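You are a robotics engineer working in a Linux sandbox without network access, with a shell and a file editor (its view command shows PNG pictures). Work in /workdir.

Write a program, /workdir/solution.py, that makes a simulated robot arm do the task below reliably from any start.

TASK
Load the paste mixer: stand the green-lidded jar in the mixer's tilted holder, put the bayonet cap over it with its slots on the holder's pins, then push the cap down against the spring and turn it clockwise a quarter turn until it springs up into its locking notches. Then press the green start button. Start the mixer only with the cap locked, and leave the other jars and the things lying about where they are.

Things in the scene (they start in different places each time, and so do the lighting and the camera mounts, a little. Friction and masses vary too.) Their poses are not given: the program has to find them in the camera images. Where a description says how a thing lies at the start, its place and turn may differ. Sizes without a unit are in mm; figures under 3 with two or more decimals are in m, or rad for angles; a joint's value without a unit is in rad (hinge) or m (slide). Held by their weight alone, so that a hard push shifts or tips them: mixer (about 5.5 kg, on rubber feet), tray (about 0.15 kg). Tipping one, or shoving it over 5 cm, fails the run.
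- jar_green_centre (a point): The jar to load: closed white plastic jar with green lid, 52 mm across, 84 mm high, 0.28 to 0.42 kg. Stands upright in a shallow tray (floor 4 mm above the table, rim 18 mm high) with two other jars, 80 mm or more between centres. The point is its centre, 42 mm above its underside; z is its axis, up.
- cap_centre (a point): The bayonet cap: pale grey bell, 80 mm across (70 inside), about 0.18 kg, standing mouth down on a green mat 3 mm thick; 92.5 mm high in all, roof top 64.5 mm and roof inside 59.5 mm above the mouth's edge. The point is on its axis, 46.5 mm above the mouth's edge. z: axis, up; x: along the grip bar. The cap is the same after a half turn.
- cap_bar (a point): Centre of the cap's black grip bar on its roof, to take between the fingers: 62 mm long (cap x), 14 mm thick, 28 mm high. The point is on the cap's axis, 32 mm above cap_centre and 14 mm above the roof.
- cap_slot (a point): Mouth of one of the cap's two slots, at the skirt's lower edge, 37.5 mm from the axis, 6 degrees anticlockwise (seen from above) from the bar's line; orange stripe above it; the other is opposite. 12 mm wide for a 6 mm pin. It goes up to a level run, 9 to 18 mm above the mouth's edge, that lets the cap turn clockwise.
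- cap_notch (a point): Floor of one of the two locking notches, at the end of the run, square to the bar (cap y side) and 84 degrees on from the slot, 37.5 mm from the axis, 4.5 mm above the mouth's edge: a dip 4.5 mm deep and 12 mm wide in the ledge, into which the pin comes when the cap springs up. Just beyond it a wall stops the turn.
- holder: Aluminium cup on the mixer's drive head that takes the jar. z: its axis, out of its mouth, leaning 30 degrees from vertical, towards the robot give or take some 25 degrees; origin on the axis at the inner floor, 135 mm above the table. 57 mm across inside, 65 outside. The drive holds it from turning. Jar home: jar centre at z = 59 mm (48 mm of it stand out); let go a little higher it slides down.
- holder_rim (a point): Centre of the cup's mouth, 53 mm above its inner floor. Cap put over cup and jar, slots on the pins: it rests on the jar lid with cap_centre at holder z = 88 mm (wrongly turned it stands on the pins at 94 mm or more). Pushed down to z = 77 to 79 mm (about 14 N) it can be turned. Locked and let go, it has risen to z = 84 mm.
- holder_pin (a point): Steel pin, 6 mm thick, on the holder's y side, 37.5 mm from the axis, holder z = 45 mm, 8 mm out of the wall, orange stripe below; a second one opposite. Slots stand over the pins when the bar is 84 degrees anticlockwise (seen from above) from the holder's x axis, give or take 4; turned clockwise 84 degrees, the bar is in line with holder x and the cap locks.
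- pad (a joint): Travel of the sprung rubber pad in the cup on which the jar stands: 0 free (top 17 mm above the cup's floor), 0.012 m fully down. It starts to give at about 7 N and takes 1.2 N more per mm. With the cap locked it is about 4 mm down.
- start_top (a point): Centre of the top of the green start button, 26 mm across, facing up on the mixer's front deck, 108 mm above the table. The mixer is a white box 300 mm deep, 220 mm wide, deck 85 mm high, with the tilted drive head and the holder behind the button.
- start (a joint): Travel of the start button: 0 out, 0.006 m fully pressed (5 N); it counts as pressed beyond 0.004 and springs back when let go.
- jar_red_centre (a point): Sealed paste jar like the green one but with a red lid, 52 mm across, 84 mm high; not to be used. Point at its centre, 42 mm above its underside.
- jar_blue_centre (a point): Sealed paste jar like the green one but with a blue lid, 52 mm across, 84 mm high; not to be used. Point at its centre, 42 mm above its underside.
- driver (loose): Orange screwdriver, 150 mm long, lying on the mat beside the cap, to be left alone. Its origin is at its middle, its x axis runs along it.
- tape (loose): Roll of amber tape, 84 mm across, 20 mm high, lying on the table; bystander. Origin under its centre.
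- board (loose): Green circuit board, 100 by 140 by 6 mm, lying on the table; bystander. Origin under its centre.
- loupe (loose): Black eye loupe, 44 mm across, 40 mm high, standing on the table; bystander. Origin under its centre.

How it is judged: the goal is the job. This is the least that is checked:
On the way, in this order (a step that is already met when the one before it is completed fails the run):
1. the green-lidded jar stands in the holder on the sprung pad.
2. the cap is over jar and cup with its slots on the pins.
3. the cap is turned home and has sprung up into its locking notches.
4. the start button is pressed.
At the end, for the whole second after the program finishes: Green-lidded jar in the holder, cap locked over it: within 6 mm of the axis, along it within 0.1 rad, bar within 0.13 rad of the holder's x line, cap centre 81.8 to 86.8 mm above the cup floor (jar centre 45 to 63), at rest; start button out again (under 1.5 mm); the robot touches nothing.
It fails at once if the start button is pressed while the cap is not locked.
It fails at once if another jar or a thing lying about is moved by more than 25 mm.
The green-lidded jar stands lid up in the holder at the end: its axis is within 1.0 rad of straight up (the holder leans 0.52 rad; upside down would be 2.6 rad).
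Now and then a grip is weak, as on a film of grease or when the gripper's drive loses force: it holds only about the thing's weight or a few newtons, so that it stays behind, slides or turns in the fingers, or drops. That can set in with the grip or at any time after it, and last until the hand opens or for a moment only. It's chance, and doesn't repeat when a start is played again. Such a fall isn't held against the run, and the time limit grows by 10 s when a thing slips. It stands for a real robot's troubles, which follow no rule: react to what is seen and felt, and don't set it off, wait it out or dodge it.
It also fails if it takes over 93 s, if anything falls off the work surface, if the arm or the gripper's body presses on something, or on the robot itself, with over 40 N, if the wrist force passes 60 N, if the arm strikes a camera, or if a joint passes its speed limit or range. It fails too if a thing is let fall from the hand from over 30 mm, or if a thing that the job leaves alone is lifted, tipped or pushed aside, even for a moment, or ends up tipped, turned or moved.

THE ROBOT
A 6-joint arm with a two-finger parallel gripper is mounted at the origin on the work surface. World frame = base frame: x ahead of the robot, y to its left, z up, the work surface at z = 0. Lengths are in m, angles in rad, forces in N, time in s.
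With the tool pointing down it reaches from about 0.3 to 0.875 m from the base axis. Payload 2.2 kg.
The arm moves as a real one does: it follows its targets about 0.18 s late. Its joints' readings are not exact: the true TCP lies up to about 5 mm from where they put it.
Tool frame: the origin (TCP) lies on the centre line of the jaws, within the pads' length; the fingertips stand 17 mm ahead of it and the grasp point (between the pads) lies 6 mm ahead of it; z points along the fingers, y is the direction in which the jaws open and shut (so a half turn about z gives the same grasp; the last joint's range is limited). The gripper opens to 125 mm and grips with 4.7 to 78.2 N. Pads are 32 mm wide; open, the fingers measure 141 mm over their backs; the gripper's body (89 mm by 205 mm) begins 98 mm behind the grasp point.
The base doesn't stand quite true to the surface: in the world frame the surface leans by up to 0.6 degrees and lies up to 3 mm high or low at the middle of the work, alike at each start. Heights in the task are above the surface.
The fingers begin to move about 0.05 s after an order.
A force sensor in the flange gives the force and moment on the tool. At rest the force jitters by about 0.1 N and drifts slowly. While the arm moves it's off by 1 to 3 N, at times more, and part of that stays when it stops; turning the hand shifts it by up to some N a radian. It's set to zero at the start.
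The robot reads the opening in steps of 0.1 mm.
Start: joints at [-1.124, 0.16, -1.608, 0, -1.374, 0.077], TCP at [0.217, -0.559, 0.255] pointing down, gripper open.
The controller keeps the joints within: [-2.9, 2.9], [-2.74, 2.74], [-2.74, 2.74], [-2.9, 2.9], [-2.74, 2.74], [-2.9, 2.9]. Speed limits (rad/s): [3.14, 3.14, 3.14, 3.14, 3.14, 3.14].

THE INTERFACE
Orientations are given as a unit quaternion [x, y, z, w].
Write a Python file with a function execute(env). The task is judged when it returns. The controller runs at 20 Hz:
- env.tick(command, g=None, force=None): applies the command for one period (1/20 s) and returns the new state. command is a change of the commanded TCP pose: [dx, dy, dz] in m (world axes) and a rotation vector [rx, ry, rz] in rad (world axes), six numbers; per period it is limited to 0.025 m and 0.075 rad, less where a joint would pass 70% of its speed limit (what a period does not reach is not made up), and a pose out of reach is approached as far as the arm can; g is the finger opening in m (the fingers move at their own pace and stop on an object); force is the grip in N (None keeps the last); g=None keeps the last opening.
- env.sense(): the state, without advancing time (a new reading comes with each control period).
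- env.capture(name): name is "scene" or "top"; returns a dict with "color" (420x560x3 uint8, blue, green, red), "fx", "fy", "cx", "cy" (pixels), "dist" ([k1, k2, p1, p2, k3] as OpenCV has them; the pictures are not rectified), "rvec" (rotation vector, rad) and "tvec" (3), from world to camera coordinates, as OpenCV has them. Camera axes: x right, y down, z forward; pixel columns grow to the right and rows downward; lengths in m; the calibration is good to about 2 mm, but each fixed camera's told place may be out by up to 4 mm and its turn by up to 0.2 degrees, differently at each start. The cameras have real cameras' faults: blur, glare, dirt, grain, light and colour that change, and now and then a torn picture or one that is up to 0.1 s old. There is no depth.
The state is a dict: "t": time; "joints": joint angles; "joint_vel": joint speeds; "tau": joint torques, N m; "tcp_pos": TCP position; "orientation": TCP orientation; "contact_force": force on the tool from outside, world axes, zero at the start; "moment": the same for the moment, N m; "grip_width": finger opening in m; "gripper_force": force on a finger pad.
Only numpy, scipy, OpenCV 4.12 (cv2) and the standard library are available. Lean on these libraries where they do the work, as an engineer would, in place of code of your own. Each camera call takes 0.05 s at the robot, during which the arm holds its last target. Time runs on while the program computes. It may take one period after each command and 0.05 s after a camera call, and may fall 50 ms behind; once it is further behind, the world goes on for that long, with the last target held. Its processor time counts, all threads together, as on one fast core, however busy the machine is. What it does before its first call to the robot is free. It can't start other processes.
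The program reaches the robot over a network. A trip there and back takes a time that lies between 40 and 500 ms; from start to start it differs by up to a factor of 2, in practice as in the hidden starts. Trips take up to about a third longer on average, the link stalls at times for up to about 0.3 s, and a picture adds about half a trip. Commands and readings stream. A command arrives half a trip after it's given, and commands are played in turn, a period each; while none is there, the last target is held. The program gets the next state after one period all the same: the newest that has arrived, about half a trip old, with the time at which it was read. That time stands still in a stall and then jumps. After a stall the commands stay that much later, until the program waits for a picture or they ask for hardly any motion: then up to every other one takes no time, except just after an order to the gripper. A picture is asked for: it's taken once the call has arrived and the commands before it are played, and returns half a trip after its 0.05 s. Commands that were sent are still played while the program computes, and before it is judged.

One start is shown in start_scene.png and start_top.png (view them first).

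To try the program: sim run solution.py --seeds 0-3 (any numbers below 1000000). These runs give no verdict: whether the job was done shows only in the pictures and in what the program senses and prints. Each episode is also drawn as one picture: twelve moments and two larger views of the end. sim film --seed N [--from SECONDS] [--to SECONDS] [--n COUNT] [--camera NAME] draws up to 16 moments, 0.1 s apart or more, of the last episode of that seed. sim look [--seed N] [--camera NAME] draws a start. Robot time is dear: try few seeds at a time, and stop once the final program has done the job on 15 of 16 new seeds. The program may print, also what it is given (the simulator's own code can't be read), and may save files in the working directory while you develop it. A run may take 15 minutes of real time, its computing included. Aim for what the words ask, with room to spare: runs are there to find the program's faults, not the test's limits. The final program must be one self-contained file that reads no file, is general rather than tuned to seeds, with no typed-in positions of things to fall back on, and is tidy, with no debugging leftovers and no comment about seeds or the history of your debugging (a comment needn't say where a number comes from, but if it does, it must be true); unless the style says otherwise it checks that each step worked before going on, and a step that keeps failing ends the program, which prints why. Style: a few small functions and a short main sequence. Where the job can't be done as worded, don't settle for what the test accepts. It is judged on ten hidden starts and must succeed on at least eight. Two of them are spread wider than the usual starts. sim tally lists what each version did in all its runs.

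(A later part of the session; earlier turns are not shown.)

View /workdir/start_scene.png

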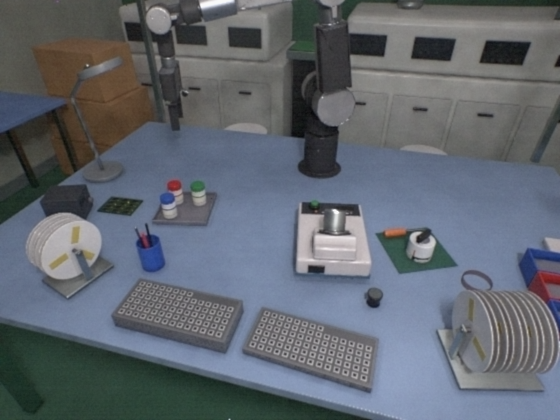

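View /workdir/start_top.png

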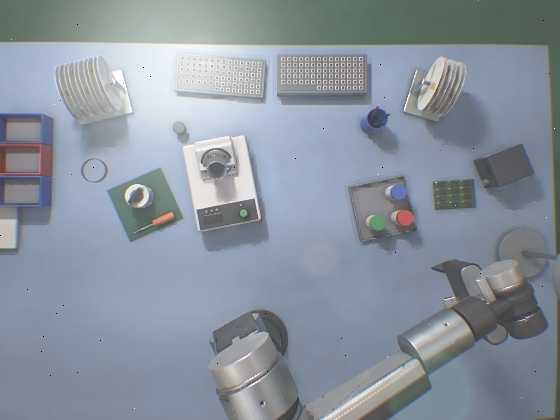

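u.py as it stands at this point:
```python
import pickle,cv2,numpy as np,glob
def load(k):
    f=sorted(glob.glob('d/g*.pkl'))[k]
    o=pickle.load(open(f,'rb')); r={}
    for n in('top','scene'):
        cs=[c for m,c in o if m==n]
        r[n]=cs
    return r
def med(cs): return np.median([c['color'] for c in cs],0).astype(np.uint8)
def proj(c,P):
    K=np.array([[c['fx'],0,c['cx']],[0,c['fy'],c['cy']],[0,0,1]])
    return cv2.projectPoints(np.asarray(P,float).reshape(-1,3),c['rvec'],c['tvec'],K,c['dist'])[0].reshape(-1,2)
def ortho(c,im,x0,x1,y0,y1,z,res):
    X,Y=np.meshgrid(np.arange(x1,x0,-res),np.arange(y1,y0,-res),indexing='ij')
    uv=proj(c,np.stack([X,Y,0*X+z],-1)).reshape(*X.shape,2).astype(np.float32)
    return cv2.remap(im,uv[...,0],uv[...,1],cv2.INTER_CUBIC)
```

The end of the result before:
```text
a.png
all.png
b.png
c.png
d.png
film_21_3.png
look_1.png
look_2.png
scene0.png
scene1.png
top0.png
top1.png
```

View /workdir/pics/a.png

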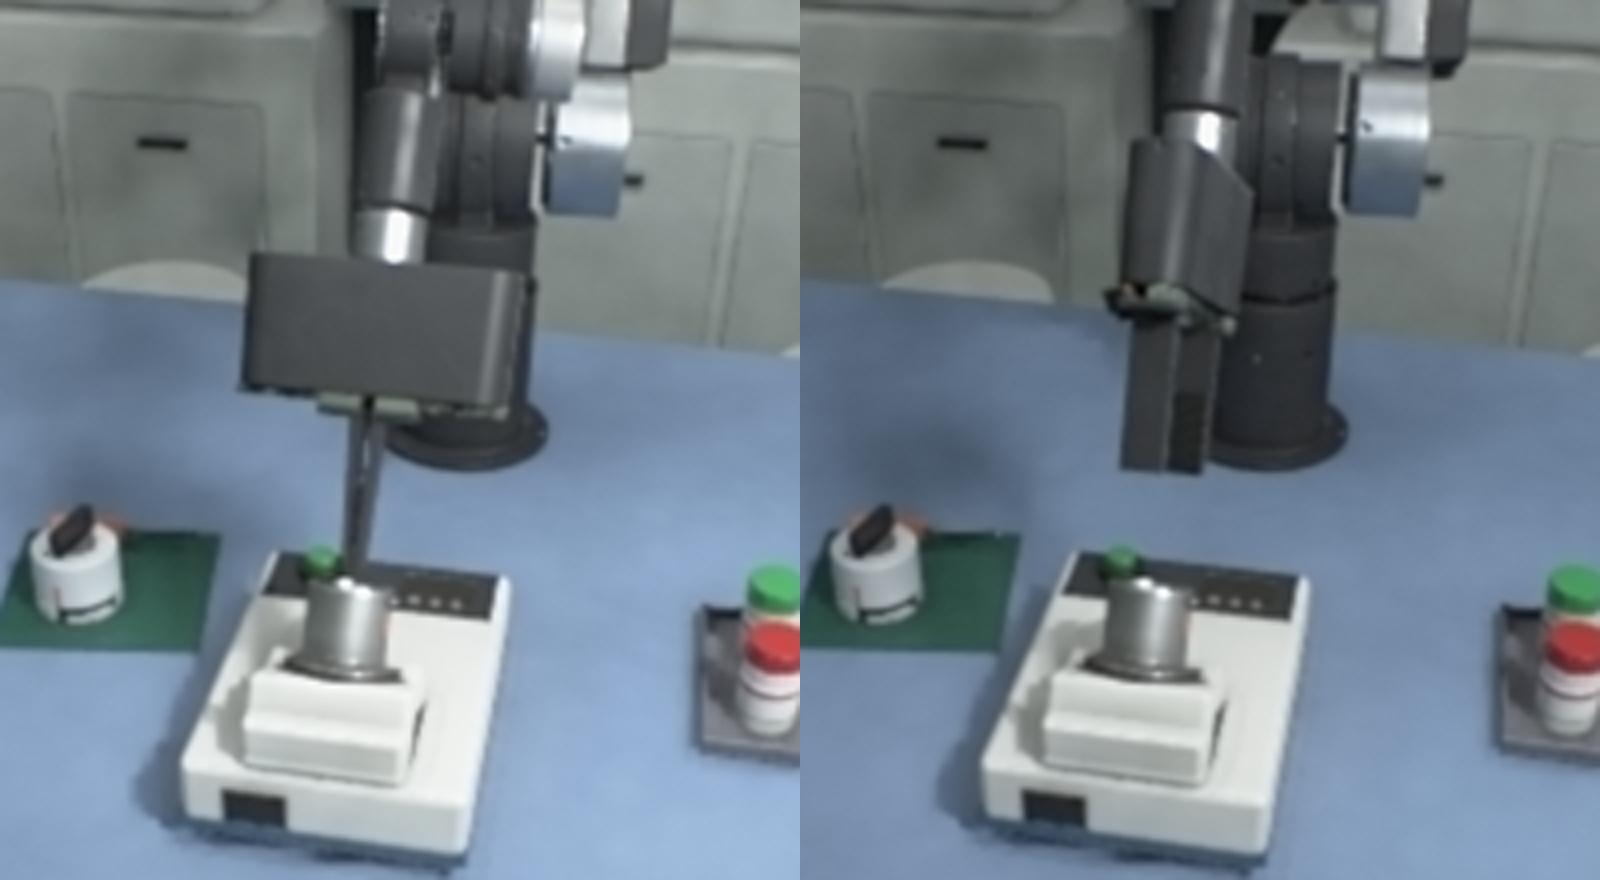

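```bash
cd /workdir; cat > solution.py <<'E'
"""Load the paste mixer: jar into the tilted holder, bayonet cap on and locked, start button pressed.

The top camera finds the things to within several millimetres. The fits are tighter than that, so the
cup is then located by touch, and jar and cap are centred in the hand by two squeezes at right angles.

A pose is [x, y, z, tilt_x, tilt_y, yaw]: the tool points down with its x axis at `yaw`, and is then
tilted by the horizontal rotation vector. Yaw is never wrapped, which keeps the last joint in range.
"""
import cv2
import numpy as np
from scipy.optimize import least_squares
from scipy.spatial.transform import Rotation
from scipy.special import expit

DT = 0.05
UP = np.array([0.0, 0.0, 1.0])
TIP = 0.017                       # fingertips ahead of the TCP
TRAVEL_Z = 0.27                   # TCP height at which the empty hand clears everything
GRIP_FORCE = 60.0

# Mixer frame: on the table under the centre of the dark front panel, x towards the mixer's front.
CUP_FLOOR = np.array([-0.171, 0.0, 0.135])
BUTTON_TOP = np.array([0.007, 0.055, 0.108])
LEAN = np.radians(30)
TURN = np.radians(84)

# Heights along the holder's axis, above the cup's floor.
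PAD_Z, RIM_Z, LID_Z = 0.017, 0.053, 0.101
ROOF_RESTING, ROOF_PUSHED, ROOF_LOCKED = 0.106, 0.096, 0.102

JAR_R, JAR_H, JAR_GRIP_DEPTH, TRAY_Z = 0.026, 0.084, 0.034, 0.004
CAP_R, CAP_H, BAR_LENGTH, BAR_WIDTH, BAR_H, MAT_Z = 0.040, 0.0645, 0.062, 0.014, 0.028, 0.003


class Failure(Exception):
    """A step did not work."""


# ---------------------------------------------------------------- vision

BLUE, GREEN, RED = range(3)
CELL = 0.003
AREA = np.array([[0.12, -0.65], [0.95, 0.65]])


def heading(angle):
    return np.array([np.cos(angle), np.sin(angle), 0.0])


def about_z(angle):
    return Rotation.from_rotvec(angle * UP)


def disc(radius, z, x=0.0, y=0.0):
    a = np.linspace(0, 2 * np.pi, 20, endpoint=False)
    return np.c_[x + radius * np.cos(a), y + radius * np.sin(a), np.full_like(a, z)]


def cylinder(radius, z0, z1, x=0.0, y=0.0):
    return np.r_[disc(radius, z0, x, y), disc(radius, z1, x, y)]


def box(length, width, z0, z1):
    return np.array([(x * length, y * width, z) for x in (-.5, .5) for y in (-.5, .5) for z in (z0, z1)])


def placed(parts, x, y, yaw=0.0):
    turn = about_z(yaw)
    return [turn.apply(part) + [x, y, 0] for part in parts]


def tint(image, colour):
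    """By how much one colour channel exceeds both others."""
    a, b = (image[..., c] for c in range(3) if c != colour)
    return np.maximum(image[..., colour] - np.maximum(a, b), 0)


def depth_inside(points, pixels):
    """Signed distance of each pixel from the convex outline of the points, positive inside."""
    hull = points[cv2.convexHull(points.astype(np.float32), returnPoints=False)[:, 0]]
    edge = np.roll(hull, -1, 0) - hull
    normal = np.c_[-edge[:, 1], edge[:, 0]] / np.linalg.norm(edge, axis=1)[:, None]
    return (pixels @ normal.T - (hull * normal).sum(1)).min(1)


class View:
    """The median of three top pictures, which removes a torn one, with the camera's calibration."""

    def __init__(self, env):
        shots = [env.capture("top") for _ in range(3)]
        self.image = np.median([s["color"] for s in shots], axis=0).astype(np.float32)
        s = shots[0]
        matrix = np.array([[s["fx"], 0, s["cx"]], [0, s["fy"], s["cy"]], [0, 0, 1]])
        self.camera = s["rvec"], s["tvec"], matrix, s["dist"]

    def project(self, points):
        return cv2.projectPoints(points.reshape(-1, 3), *self.camera)[0].reshape(*points.shape[:-1], 2)

    def plan(self, z):
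        """The work area resampled on the level plane at height z; rows run along x, columns along y."""
        x, y = np.meshgrid(*(np.arange(lo, hi, 5 * CELL) for lo, hi in AREA.T), indexing="ij")
        coarse = self.project(np.dstack([x, y, np.full_like(x, z)])).astype(np.float32)
        return cv2.remap(self.image, cv2.resize(coarse, None, fx=5, fy=5)[2:-2, 2:-2], None, cv2.INTER_LINEAR)

    def fit(self, model, guess, colour=None, margin=3.0, steps=12):
        """Refine (x, y[, yaw]) so that the model's convex parts, painted in order in whatever colours
        suit best, match the picture. Returns the result and the share of variance explained."""
        outline = self.project(np.vstack(model(*guess)))
        lo = np.maximum(outline.min(0) - margin, 0).astype(int)
        hi = np.minimum(outline.max(0) + margin + 1, self.image.shape[1::-1]).astype(int)
        pixels = np.mgrid[lo[0]:hi[0], lo[1]:hi[1]].reshape(2, -1).T
        pixels = pixels[depth_inside(outline, pixels) > -margin]
        seen = self.image[pixels[:, 1], pixels[:, 0]]
        if colour is not None:
            seen = tint(seen, colour)
        unit = np.array([0.002, 0.002, 0.04])[:len(guess)]

        def residual(u):
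            layers = [np.ones(len(pixels))]
            for part in model(*(guess + (u - 1) * unit)):
                cover = expit(depth_inside(self.project(part), pixels) / 0.35)
                layers = [layer * (1 - cover) for layer in layers] + [cover]
            layers = np.array(layers).T
            return (layers @ np.linalg.lstsq(layers, seen, rcond=1e-4)[0] - seen).ravel()

        best = least_squares(residual, np.ones(len(guess)), diff_step=0.05, max_nfev=steps, ftol=1e-3,
                             loss="soft_l1", f_scale=15)
        return guess + (best.x - 1) * unit, 1 - np.mean(best.fun ** 2) / (seen.var(0).mean() + 1e-6)


def patch(radius, yaw=0.0):
    """Coordinates of a square template's cells in a frame turned by yaw."""
    n = round(radius / CELL)
    x, y = np.mgrid[-n:n + 1, -n:n + 1] * CELL
    return x * np.cos(yaw) + y * np.sin(yaw), y * np.cos(yaw) - x * np.sin(yaw)


def mean_over(image, region):
    return cv2.filter2D(image, -1, region / region.sum())


def best_match(image, bright, window, min_contrast):
    """Score and place (x, y) at which the plan image best looks like `bright` within `window`."""
    image = np.ascontiguousarray(image, np.float32)
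    mean = mean_over(image, window)
    spread = np.sqrt(np.maximum(mean_over(image ** 2, window) - mean ** 2, 1.0))
    share = bright[window].mean()
    contrast = (mean_over(image, bright & window) - mean) / (1 - share)
    score = contrast * np.sqrt(share * (1 - share)) / spread * (contrast > min_contrast)
    cell = np.unravel_index(score.argmax(), score.shape)
    return score[cell], *(AREA[0] + CELL * np.array(cell))


def find_mixer(view):
    """(x, y, yaw) of the mixer frame, from the dark panel on the white deck and the button in it."""
    deck = view.plan(0.085)[..., GREEN]
    matches = []
    for yaw in np.pi + np.radians(np.arange(-45, 46, 5)):
        x, y = patch(0.13, yaw)
        panel = (abs(x) < 0.035) & (abs(y) < 0.1)
        matches.append((*best_match(deck, ~panel, (x > -0.07) & (x < 0.041) & (abs(y) < 0.107), 15), yaw))
    score, *guess = max(matches)
    if score < 0.65:
        raise Failure("the mixer is not in view")
    parts = [box(0.0714, 0.2, 0.085, 0.0855), cylinder(0.012, 0.1, 0.108, *BUTTON_TOP[:2])]
    return view.fit(lambda *p: placed(parts, *p), guess, margin=1.6)[0]


def find_lid(view, colour):
    """(x, y) of the upright jar with this lid colour, or None."""
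    top = TRAY_Z + JAR_H
    r = np.hypot(*patch(0.036))
    score, *guess = best_match(tint(view.plan(top), colour), r < JAR_R, r < 0.036, 10)
    place, quality = view.fit(lambda *p: placed([cylinder(JAR_R, top - 0.008, top)], *p), guess, colour)
    return place if score > 0.75 and quality > 0.6 else None


def find_cap(view):
    """(x, y, yaw of the bar) of the upright cap, or None."""
    roof = MAT_Z + CAP_H
    r = np.hypot(*patch(0.05))
    score, x, y = best_match(view.plan(roof)[..., RED], (r > 0.021) & (r < CAP_R), r < 0.05, 10)
    parts = [cylinder(CAP_R, MAT_Z, roof), disc(CAP_R, roof), disc(0.022, roof),
             box(BAR_LENGTH, BAR_WIDTH, roof, roof + BAR_H)]

    def model(*p):
        return placed(parts, *p)

    tries = [view.fit(model, [x, y, yaw], steps=1) for yaw in np.arange(0, np.pi, np.pi / 8)]
    place, quality = view.fit(model, max(tries, key=lambda t: t[1])[0])
    return place if score > 0.45 and quality > 0.6 else None


# ---------------------------------------------------------------- motion

FLIP = Rotation.from_rotvec([np.pi, 0, 0])


def pose(position, yaw, tilt=(0.0, 0.0)):
    return np.r_[position, tilt, yaw]


def shifted(p, offset, turn=0.0):
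    return p + np.r_[offset, 0, 0, turn]


def rotation(p):
    return Rotation.from_rotvec([p[3], p[4], 0]) * about_z(p[5]) * FLIP


def nearest(angle, wanted, period=np.pi):
    return angle + period * np.round((wanted - angle) / period)


class Arm:
    def __init__(self, env):
        self.env = env
        self.state = env.sense()
        self.target = pose(self.position, self.state["joints"][0] - self.state["joints"][5])
        self.target = self.measured()

    @property
    def position(self):
        return self.state["tcp_pos"]

    @property
    def force(self):
        return self.state["contact_force"]

    @property
    def width(self):
        return self.state["grip_width"]

    def measured(self):
        turn = Rotation.from_quat(self.state["orientation"]) * FLIP.inv()
        tilt = Rotation.align_vectors(turn.apply(UP), UP)[0]
        yaw = nearest((tilt.inv() * turn).as_rotvec()[2], self.target[5], 2 * np.pi)
        return pose(self.position, yaw, tilt.as_rotvec()[:2])

    def tick(self, target, opening=None):
        turn = (rotation(target) * rotation(self.target).inv()).as_rotvec()
        self.state = self.env.tick(np.r_[target[:3] - self.target[:3], turn], opening, GRIP_FORCE)
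        self.target = target

    def wait(self, seconds, opening=None):
        end = self.state["t"] + seconds - DT / 2
        while self.state["t"] < end:
            self.tick(self.target, opening)

    def move(self, *waypoints, speed=0.4, spin=1.3, opening=None, abort=lambda: False):
        """Run through the waypoints with rounded corners; False if `abort` cut the move short."""
        points = np.array([self.target, *waypoints])
        legs = np.diff(points, axis=0)
        durations = np.maximum(np.linalg.norm(legs[:, :3], axis=1) / speed, np.linalg.norm(legs[:, 3:], axis=1) / spin)
        knots = np.r_[0, np.cumsum(np.maximum(durations, DT))]
        blend = 6 if knots[-1] > 0.3 else 3
        times = np.arange(2 - blend, knots[-1] / DT + blend) * DT
        path = [np.convolve(np.interp(times, knots, axis), np.ones(blend) / blend, "valid") for axis in points.T]
        for target in np.transpose(path):
            self.tick(target, opening)
            if abort():
                return False
        return True

    def settle(self):
        """Wait in free air until the arm has caught up, and take out any error that is left."""
        goal = self.target
        for _ in range(2):
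            start = self.state["t"]
            while self.state["t"] < start + 1.5:
                error = self.measured() - goal
                if np.linalg.norm(error[:3]) < 0.001 and np.linalg.norm(error[3:]) < 0.01:
                    return
                if self.state["t"] > start + 0.6 and abs(self.state["joint_vel"]).max() < 0.01:
                    break
                self.tick(goal)
            self.target = self.measured()
            self.move(goal)

    def touch(self, direction, reach, speed=0.015, limit=3.0, base=None):
        """Advance until something pushes back. Returns the TCP position there, or None after `reach`.
        The target never gets far ahead of the reported position, so a stalled link can't build up force."""
        base = self.force if base is None else base
        start = self.target
        along, last = 0.0, self.state["t"]
        while True:
            done = (self.position - start[:3]) @ direction
            if (base - self.force) @ direction > limit:
                contact = self.position
                self.tick(shifted(start, direction * done))
                return contact
            if done > reach - 0.001:
                return None
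            if along - done < 0.3 * speed + 0.002 and along < reach:
                along, last = along + speed * DT, self.state["t"]
            elif self.state["t"] > last + 1.5:
                raise Failure("the arm does not follow")
            self.tick(shifted(start, direction * along))

    def squeeze(self, width):
        """Close gently on something of this width; True if it is there."""
        for opening in np.arange(self.width, width - 0.004, -0.005):
            self.tick(self.target, opening)
        self.wait(0.3, opening=0.0)
        return self.holds(width)

    def holds(self, width):
        return abs(self.width - width) < 0.004

    def release(self, opening):
        start = self.state["t"]
        while self.width < opening - 0.004 and self.state["t"] < start + 1.5:
            self.tick(self.target, opening)


class Mixer:
    """Where the holder and the button are in the arm's coordinates."""

    def __init__(self, x, y, yaw):
        tilt = LEAN * heading(yaw + np.pi / 2)
        self.tilt = tilt[:2]
        self.x, self.y, self.axis = (Rotation.from_rotvec(tilt) * about_z(yaw)).as_matrix().T
        self.floor, self.button = about_z(yaw).apply([CUP_FLOOR, BUTTON_TOP]) + [x, y, 0]
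        self.locked_yaw = yaw - np.pi
        self.entry_yaw = self.locked_yaw + TURN
        self.shift = np.zeros(3)      # where things are felt, less where the camera sees them

    def at(self, tip_z, yaw=None):
        """The tool on the holder's axis with its fingertips at this height."""
        position = self.floor + self.shift + (tip_z + TIP) * self.axis
        return pose(position, self.entry_yaw if yaw is None else yaw, self.tilt)

    def tip_z(self, tcp):
        return (tcp - self.floor - self.shift) @ self.axis - TIP


# ---------------------------------------------------------------- steps

def level(p):
    return np.r_[p[:2], TRAVEL_Z, p[3:]]


def feel_cup(arm, mixer):
    """Touch the cup's wall on four sides and its pad with the shut fingers, to correct the camera."""
    arm.move(shifted(arm.target, 0.04 * UP), mixer.at(RIM_Z + 0.045), opening=0.0)
    arm.settle()
    arm.move(mixer.at(RIM_Z + 0.008))
    arm.settle()
    if arm.touch(-mixer.axis, 0.028, speed=0.03, limit=4.0) is not None:
        raise Failure("the fingers do not go into the cup")
    tool = rotation(arm.target).as_matrix().T
    base = arm.force
    for side, play, opening in ((tool[0], 0.0115, 0.0), (tool[1], 0.0115, 0.008)):
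        centre = mixer.at(RIM_Z - 0.02)
        arm.move(centre, speed=0.06, opening=opening)
        arm.wait(0.15)
        first = arm.touch(side, 0.03, speed=0.02, base=base)
        if first is None:
            raise Failure("the cup's wall is not where it was seen")
        arm.move(shifted(arm.target, -side * (2 * play - 0.006)), speed=0.06)
        second = arm.touch(-side, 0.02, base=base)
        if second is None:
            raise Failure("the cup's wall is not where it was seen")
        print('span', (first-second)@side)
        mixer.shift += side * (((first + second) / 2 - centre[:3]) @ side)
    arm.move(mixer.at(PAD_Z + 0.01), speed=0.06)
    pad = arm.touch(-mixer.axis, 0.025, base=base)
    if pad is None:
        raise Failure("the pad in the cup is not felt")
    mixer.shift += mixer.axis * (mixer.tip_z(pad) - PAD_Z)
    print('shift', mixer.shift)


def handy_yaw(yaw, position, mixer):
    """The same grasp, as near to the turn wanted at the holder as the last joint allows."""
    azimuth = np.arctan2(position[1], position[0])
    return nearest(yaw, min(mixer.entry_yaw, azimuth + 1.0))


def jar_yaw(jar, neighbours):
    """The turn of the hand that keeps the fingers furthest from the other jars in both squeezes."""
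    def clearance(yaw):
        gaps = [1.0]
        for other in neighbours:
            a = np.abs(about_z(-yaw).apply(np.r_[other - jar, 0])[:2])
            gaps += [np.linalg.norm(np.maximum(b - [0.016, 0.045], 0)) for b in (a, a[::-1])]
        return min(gaps)
    return max(np.radians(np.arange(0, 90, 5)), key=clearance)


def pick_jar(arm, mixer, jar, neighbours):
    position = np.r_[jar, TRAY_Z + JAR_H - JAR_GRIP_DEPTH + TIP] + mixer.shift
    azimuth = np.arctan2(position[1], position[0])
    grasp = pose(position, nearest(jar_yaw(jar, neighbours), min(mixer.entry_yaw, azimuth + 1.7), np.pi / 2))
    across = shifted(grasp, 0 * UP, -np.pi / 2)
    above = (JAR_GRIP_DEPTH + 0.015) * UP
    arm.move(mixer.at(RIM_Z + 0.05), speed=0.2)
    arm.move(level(across), shifted(across, above), opening=0.072)
    for p in (across, grasp):
        arm.settle()
        if arm.touch(-UP, above[2], speed=0.08, limit=8.0) is not None:
            raise Failure("the fingers met something beside the jar")
        if not arm.squeeze(2 * JAR_R):
            raise Failure("the jar is not between the fingers")
        print('jar width', arm.width)
        if p is across:
            arm.release(0.07)
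            arm.move(shifted(across, above), shifted(grasp, above), speed=0.2)


def carry(arm, mixer, lift, tip_z, width):
    """Lift the thing and bring it in from the side to the holder's axis."""
    goal = mixer.at(tip_z)
    side = np.sign((arm.target[:3] - goal[:3]) @ mixer.y) * mixer.y
    lost = lambda: not arm.holds(width)
    if not arm.move(shifted(arm.target, lift * UP), shifted(goal, 0.09 * side), goal, speed=0.25, abort=lost):
        raise Failure("it slipped from the fingers")
    arm.settle()
    if lost():
        raise Failure("it slipped from the fingers")


def insert_jar(arm, mixer):
    hang = JAR_H - JAR_GRIP_DEPTH
    carry(arm, mixer, 0.13, RIM_Z + hang + 0.035, 2 * JAR_R)
    base = arm.force
    contact = arm.touch(-mixer.axis, 0.028, speed=0.05, limit=5.0, base=base)
    if contact is None:
        contact = arm.touch(-mixer.axis, 0.06, speed=0.03, limit=5.0, base=base)
    print('jar contact', contact is not None and mixer.tip_z(contact) - hang)
    if contact is None or abs(mixer.tip_z(contact) - hang - PAD_Z) > 0.012:
        raise Failure("the jar did not reach the pad")
    arm.release(0.075)


def pick_cap(arm, mixer, cap):
    position = np.r_[cap[:2], MAT_Z + CAP_H + 0.01 + TIP] + mixer.shift
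    grasp = pose(position, handy_yaw(cap[2], position, mixer))
    across = shifted(grasp, 0 * UP, -np.pi / 2)
    arm.move(mixer.at(LID_Z + 0.03), speed=0.2)
    arm.move(level(across), shifted(across, 0.03 * UP), opening=0.09)
    arm.settle()
    if arm.touch(-UP, 0.03, speed=0.08, limit=8.0) is not None:
        raise Failure("the fingers met something beside the bar")
    if not arm.squeeze(BAR_LENGTH):
        raise Failure("the bar is not between the fingers")
    arm.release(0.085)
    arm.move(grasp)
    arm.wait(0.2, opening=0.03)
    roof = arm.touch(-UP, 0.025)
    if roof is None:
        raise Failure("the cap's roof is not felt")
    print('roof', roof - position)
    arm.move(shifted(arm.target, 0.0005 * UP))
    if not arm.squeeze(BAR_WIDTH):
        raise Failure("the bar is not between the fingers")


def lock_cap(arm, mixer):
    carry(arm, mixer, 0.13, LID_Z + CAP_H + 0.025, BAR_WIDTH)
    base = arm.force
    contact = arm.touch(-mixer.axis, 0.065, speed=0.06, limit=5.0, base=base)
    if contact is None:
        contact = arm.touch(-mixer.axis, 0.03, base=base)
    rest = mixer.tip_z(contact)
    print('cap rest', rest)
    if abs(rest - ROOF_RESTING) > 0.003:
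        raise Failure("the cap is not down on the jar")
    arm.move(mixer.at(rest - 0.010), speed=0.02)
    arm.wait(0.3)
    arm.move(mixer.at(rest - 0.010, mixer.locked_yaw), spin=0.8)
    arm.wait(0.3)
    arm.move(mixer.at(rest - 0.004, mixer.locked_yaw), speed=0.02)
    arm.wait(0.2)
    arm.release(0.03)
    arm.move(mixer.at(rest + 0.003, mixer.locked_yaw), speed=0.05)
    arm.settle()
    print('locked', mixer.tip_z(arm.touch(-mixer.axis, 0.02)) - rest)


def press_start(arm, mixer):
    above = pose(mixer.button + mixer.shift + (TIP + 0.012) * UP, mixer.locked_yaw)
    arm.move(mixer.at(ROOF_LOCKED + BAR_H + 0.025, mixer.locked_yaw), speed=0.2)
    arm.move(level(above), above, speed=0.25, opening=0.0)
    arm.settle()
    print('button', arm.touch(-UP, 0.03, speed=0.012, limit=9.0) - above[:3])
    arm.move(shifted(above, 0.05 * UP))
    arm.settle()


def execute(env):
    try:
        view = View(env)
        mixer = Mixer(*find_mixer(view))
        jar, cap = find_lid(view, GREEN), find_cap(view)
        neighbours = [p for p in (find_lid(view, RED), find_lid(view, BLUE)) if p is not None]
        arm = Arm(env)
        feel_cup(arm, mixer)
        pick_jar(arm, mixer, jar, neighbours)
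        insert_jar(arm, mixer)
        pick_cap(arm, mixer, cap)
        lock_cap(arm, mixer)
        press_start(arm, mixer)
    except Failure as why:
        print("Stopped:", why)
E
cat > wrap.txt <<'E'

import pickle as _pk, sys as _sys, os as _os, time as _tm
_execute=execute
class _Env:
    def __init__(s,e): s.e=e; s.L=[]; s.C=[]; s.m=None
    def sense(s): return s.e.sense()
    def capture(s,n):
        c=s.e.capture(n); s.C.append((n,s.e.sense()['t'],c)); return c
    def tick(s,c,g=None,force=None):
        f=_sys._getframe(1); arm=f.f_locals.get('self'); tg=f.f_locals.get('target'); names=[]
        while f and f.f_code.co_name!='execute':
            names.append(f.f_code.co_name); f=f.f_back
        if f and 'mixer' in f.f_locals: s.m=f.f_locals['mixer']
        g=_hook(s,names,g)
        st=s.e.tick(c,g,force); s.L.append(dict(st,tag='/'.join(n for n in names[::-1] if n!='tick'),cp=tg,g=g)); return st
def _hook(s,names,g): return g
#HOOK
def execute(env):
    e=_Env(env)
    try: _execute(e)
    finally:
        n='logs/%d_%d.pkl'%(_tm.time()%1e6,_os.getpid()); m=e.m
        _pk.dump(dict(L=e.L,C=e.C,H=np.c_[m.x,m.y,m.axis] if m else None,O=m.floor+m.shift if m else None),open(n,'wb')); print(n)
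E
mkdir -p logs
cat > r.sh <<'E'
cat solution.py wrap.txt > dev.py; sim run dev.py --seeds $1 $2
E
cat > t.py <<'E'
from u import *; import solution as S,time
np.set_printoptions(precision=4,suppress=True,linewidth=150)
class E:
    def __init__(s,cs): s.c=list(cs)
    def capture(s,n): return s.c.pop(0)
bm=S.best_match; ft=S.View.fit; Q=[]
def b(*a):
    r=bm(*a); Q.append(r[0]); return r
def f(*a,**k):
    r=ft(*a,**k)
    if k.get('steps')!=1: print('[%.2f %.2f]'%(max(Q),r[1]),end=''); Q.clear()
    return r
S.best_match=b; S.View.fit=f
for k in range(20):
    e=E(load(k)['top']); t=time.process_time(); v=S.View(e)
    for fn in (S.find_mixer,lambda v:S.find_lid(v,1),lambda v:S.find_lid(v,2),lambda v:S.find_lid(v,0),S.find_cap): print(fn(v),end=' ')
    print('%.2f'%(time.process_time()-t))
E
OMP_NUM_THREADS=1 OPENBLAS_NUM_THREADS=1 python3 t.py
```

```text
[0.91 0.77][ 0.4448 -0.0106  2.9461] [0.89 0.94][0.5627 0.205 ] [0.90 0.94][0.591  0.2936] [0.90 0.94][0.6475 0.1765] [0.60 0.79][ 0.4951 -0.425   0.3781] 3.63
[0.95 0.92][0.4821 0.0095 3.32  ] [0.90 0.95][ 0.4703 -0.1996] [0.90 0.95][ 0.5533 -0.2943] [0.90 0.94][ 0.4622 -0.2869] [0.75 0.86][0.5946 0.27   1.4207] 3.49
[0.93 0.90][0.4725 0.1132 2.9765] [0.90 0.94][ 0.5534 -0.2449] [0.91 0.95][ 0.4469 -0.212 ] [0.90 0.94][ 0.4776 -0.2932] [0.72 0.74][0.603  0.3233 2.2679] 3.62
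[0.89 0.78][ 0.455  -0.0033  3.1712] [0.89 0.94][0.3705 0.3355] [0.89 0.93][0.4579 0.3351] [0.89 0.91][0.3667 0.4196] [0.66 0.80][ 0.4301 -0.3016 -0.1366] 3.75
[0.93 0.85][0.463  0.011  3.0529] [0.90 0.94][0.5263 0.3361] [0.90 0.95][0.6305 0.2601] [0.91 0.94][0.5401 0.2476] [0.74 0.84][ 0.5288 -0.2003  0.8448] 3.51
[0.92 0.89][ 0.5465 -0.0209  2.9694] [0.89 0.94][0.5543 0.2734] [0.89 0.94][0.5156 0.1831] [0.90 0.94][0.601 0.197] [0.77 0.87][ 0.5388 -0.3067  2.9171] 3.69
[0.89 0.87][ 0.4947 -0.0015  3.0947] [0.90 0.95][ 0.5382 -0.2314] [0.90 0.94][ 0.5092 -0.3434] [0.90 0.95][ 0.463  -0.2677] [0.76 0.86][0.4506 0.2658 0.3863] 3.56
[0.89 0.76][0.4921 0.1602 3.0328] [0.90 0.95][ 0.5036 -0.445 ] [0.89 0.93][ 0.4189 -0.4795] [0.90 0.94][ 0.4046 -0.3862] [0.75 0.88][0.4376 0.414  0.1464] 3.66
[0.93 0.91][ 0.5489 -0.032   3.2537] [0.90 0.95][0.5165 0.3125] [0.90 0.95][0.4389 0.2893] [0.88 0.91][0.439  0.3796] [0.79 0.90][ 0.416  -0.3165  0.1758] 3.54
[0.89 0.77][ 0.5501 -0.0166  3.2496] [0.91 0.96][ 0.4483 -0.2599] [0.89 0.94][ 0.3826 -0.3157] [0.90 0.94][ 0.3736 -0.2259] [0.71 0.76][0.6222 0.3038 2.6609] 3.52
[0.92 0.81][ 0.4356 -0.0796  2.9552] [0.90 0.95][0.5694 0.2536] [0.91 0.95][0.5045 0.1934] [0.90 0.94][0.5873 0.1484] [0.76 0.89][ 0.435  -0.4489  2.671 ] 3.50
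[0.93 0.90][0.4954 0.0758 2.9981] [0.90 0.94][0.4846 0.486 ] [0.88 0.92][0.5988 0.4326] [0.90 0.94][0.5156 0.4023] [0.78 0.91][ 0.6231 -0.2352  2.2337] 3.63
[0.89 0.85][0.4942 0.0443 3.0102] [0.89 0.95][ 0.465  -0.1868] [0.89 0.95][ 0.4395 -0.3072] [0.90 0.94][ 0.3946 -0.2301] [0.67 0.86][0.5076 0.4179 1.1506] 3.66
[0.92 0.81][0.463  0.0568 3.0446] [0.88 0.89][0.5219 0.3621] [0.90 0.94][0.4436 0.2945] [0.85 0.84][0.4206 0.3726] [0.74 0.89][ 0.4383 -0.3454  1.9624] 3.57
[0.89 0.79][ 0.4941 -0.0337  3.2863] [0.90 0.94][ 0.4683 -0.4394] [0.90 0.94][ 0.3952 -0.3831] [0.89 0.92][ 0.3936 -0.4684] [0.74 0.79][0.6227 0.262  1.399 ] 3.61
[0.93 0.82][ 0.4555 -0.0076  2.9592] [0.91 0.94][0.6038 0.3165] [0.90 0.94][0.5107 0.3302] [0.90 0.92][0.5307 0.416 ] [0.81 0.90][ 0.4388 -0.2939  2.0522] 3.56
[0.93 0.90][ 0.4431 -0.0131  3.0774] [0.89 0.93][ 0.4907 -0.3393] [0.90 0.95][ 0.5767 -0.3225] [0.90 0.95][ 0.4668 -0.2549] [0.64 0.89][0.4822 0.4249 2.1939] 3.60
[0.91 0.91][0.5146 0.0217 3.0887] [0.90 0.95][ 0.4144 -0.2166] [0.90 0.95][ 0.4235 -0.3074] [0.90 0.94][ 0.511  -0.2992] [0.73 0.74][0.4169 0.3796 2.7616] 3.79
[0.92 0.83][0.4845 0.0859 2.973 ] [0.91 0.95][ 0.4741 -0.3967] [0.89 0.94][ 0.3875 -0.409 ] [0.89 0.93][ 0.415  -0.3187] [0.64 0.86][ 0.5161  0.4086 -0.0022] 3.52
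[0.93 0.84][ 0.5196 -0.0549  2.9675] [0.87 0.89][ 0.5503 -0.453 ] [0.89 0.93][ 0.4715 -0.4126] [0.90 0.94][ 0.5136 -0.3277] [0.69 0.85][0.5696 0.2344 2.7211] 3.57
```

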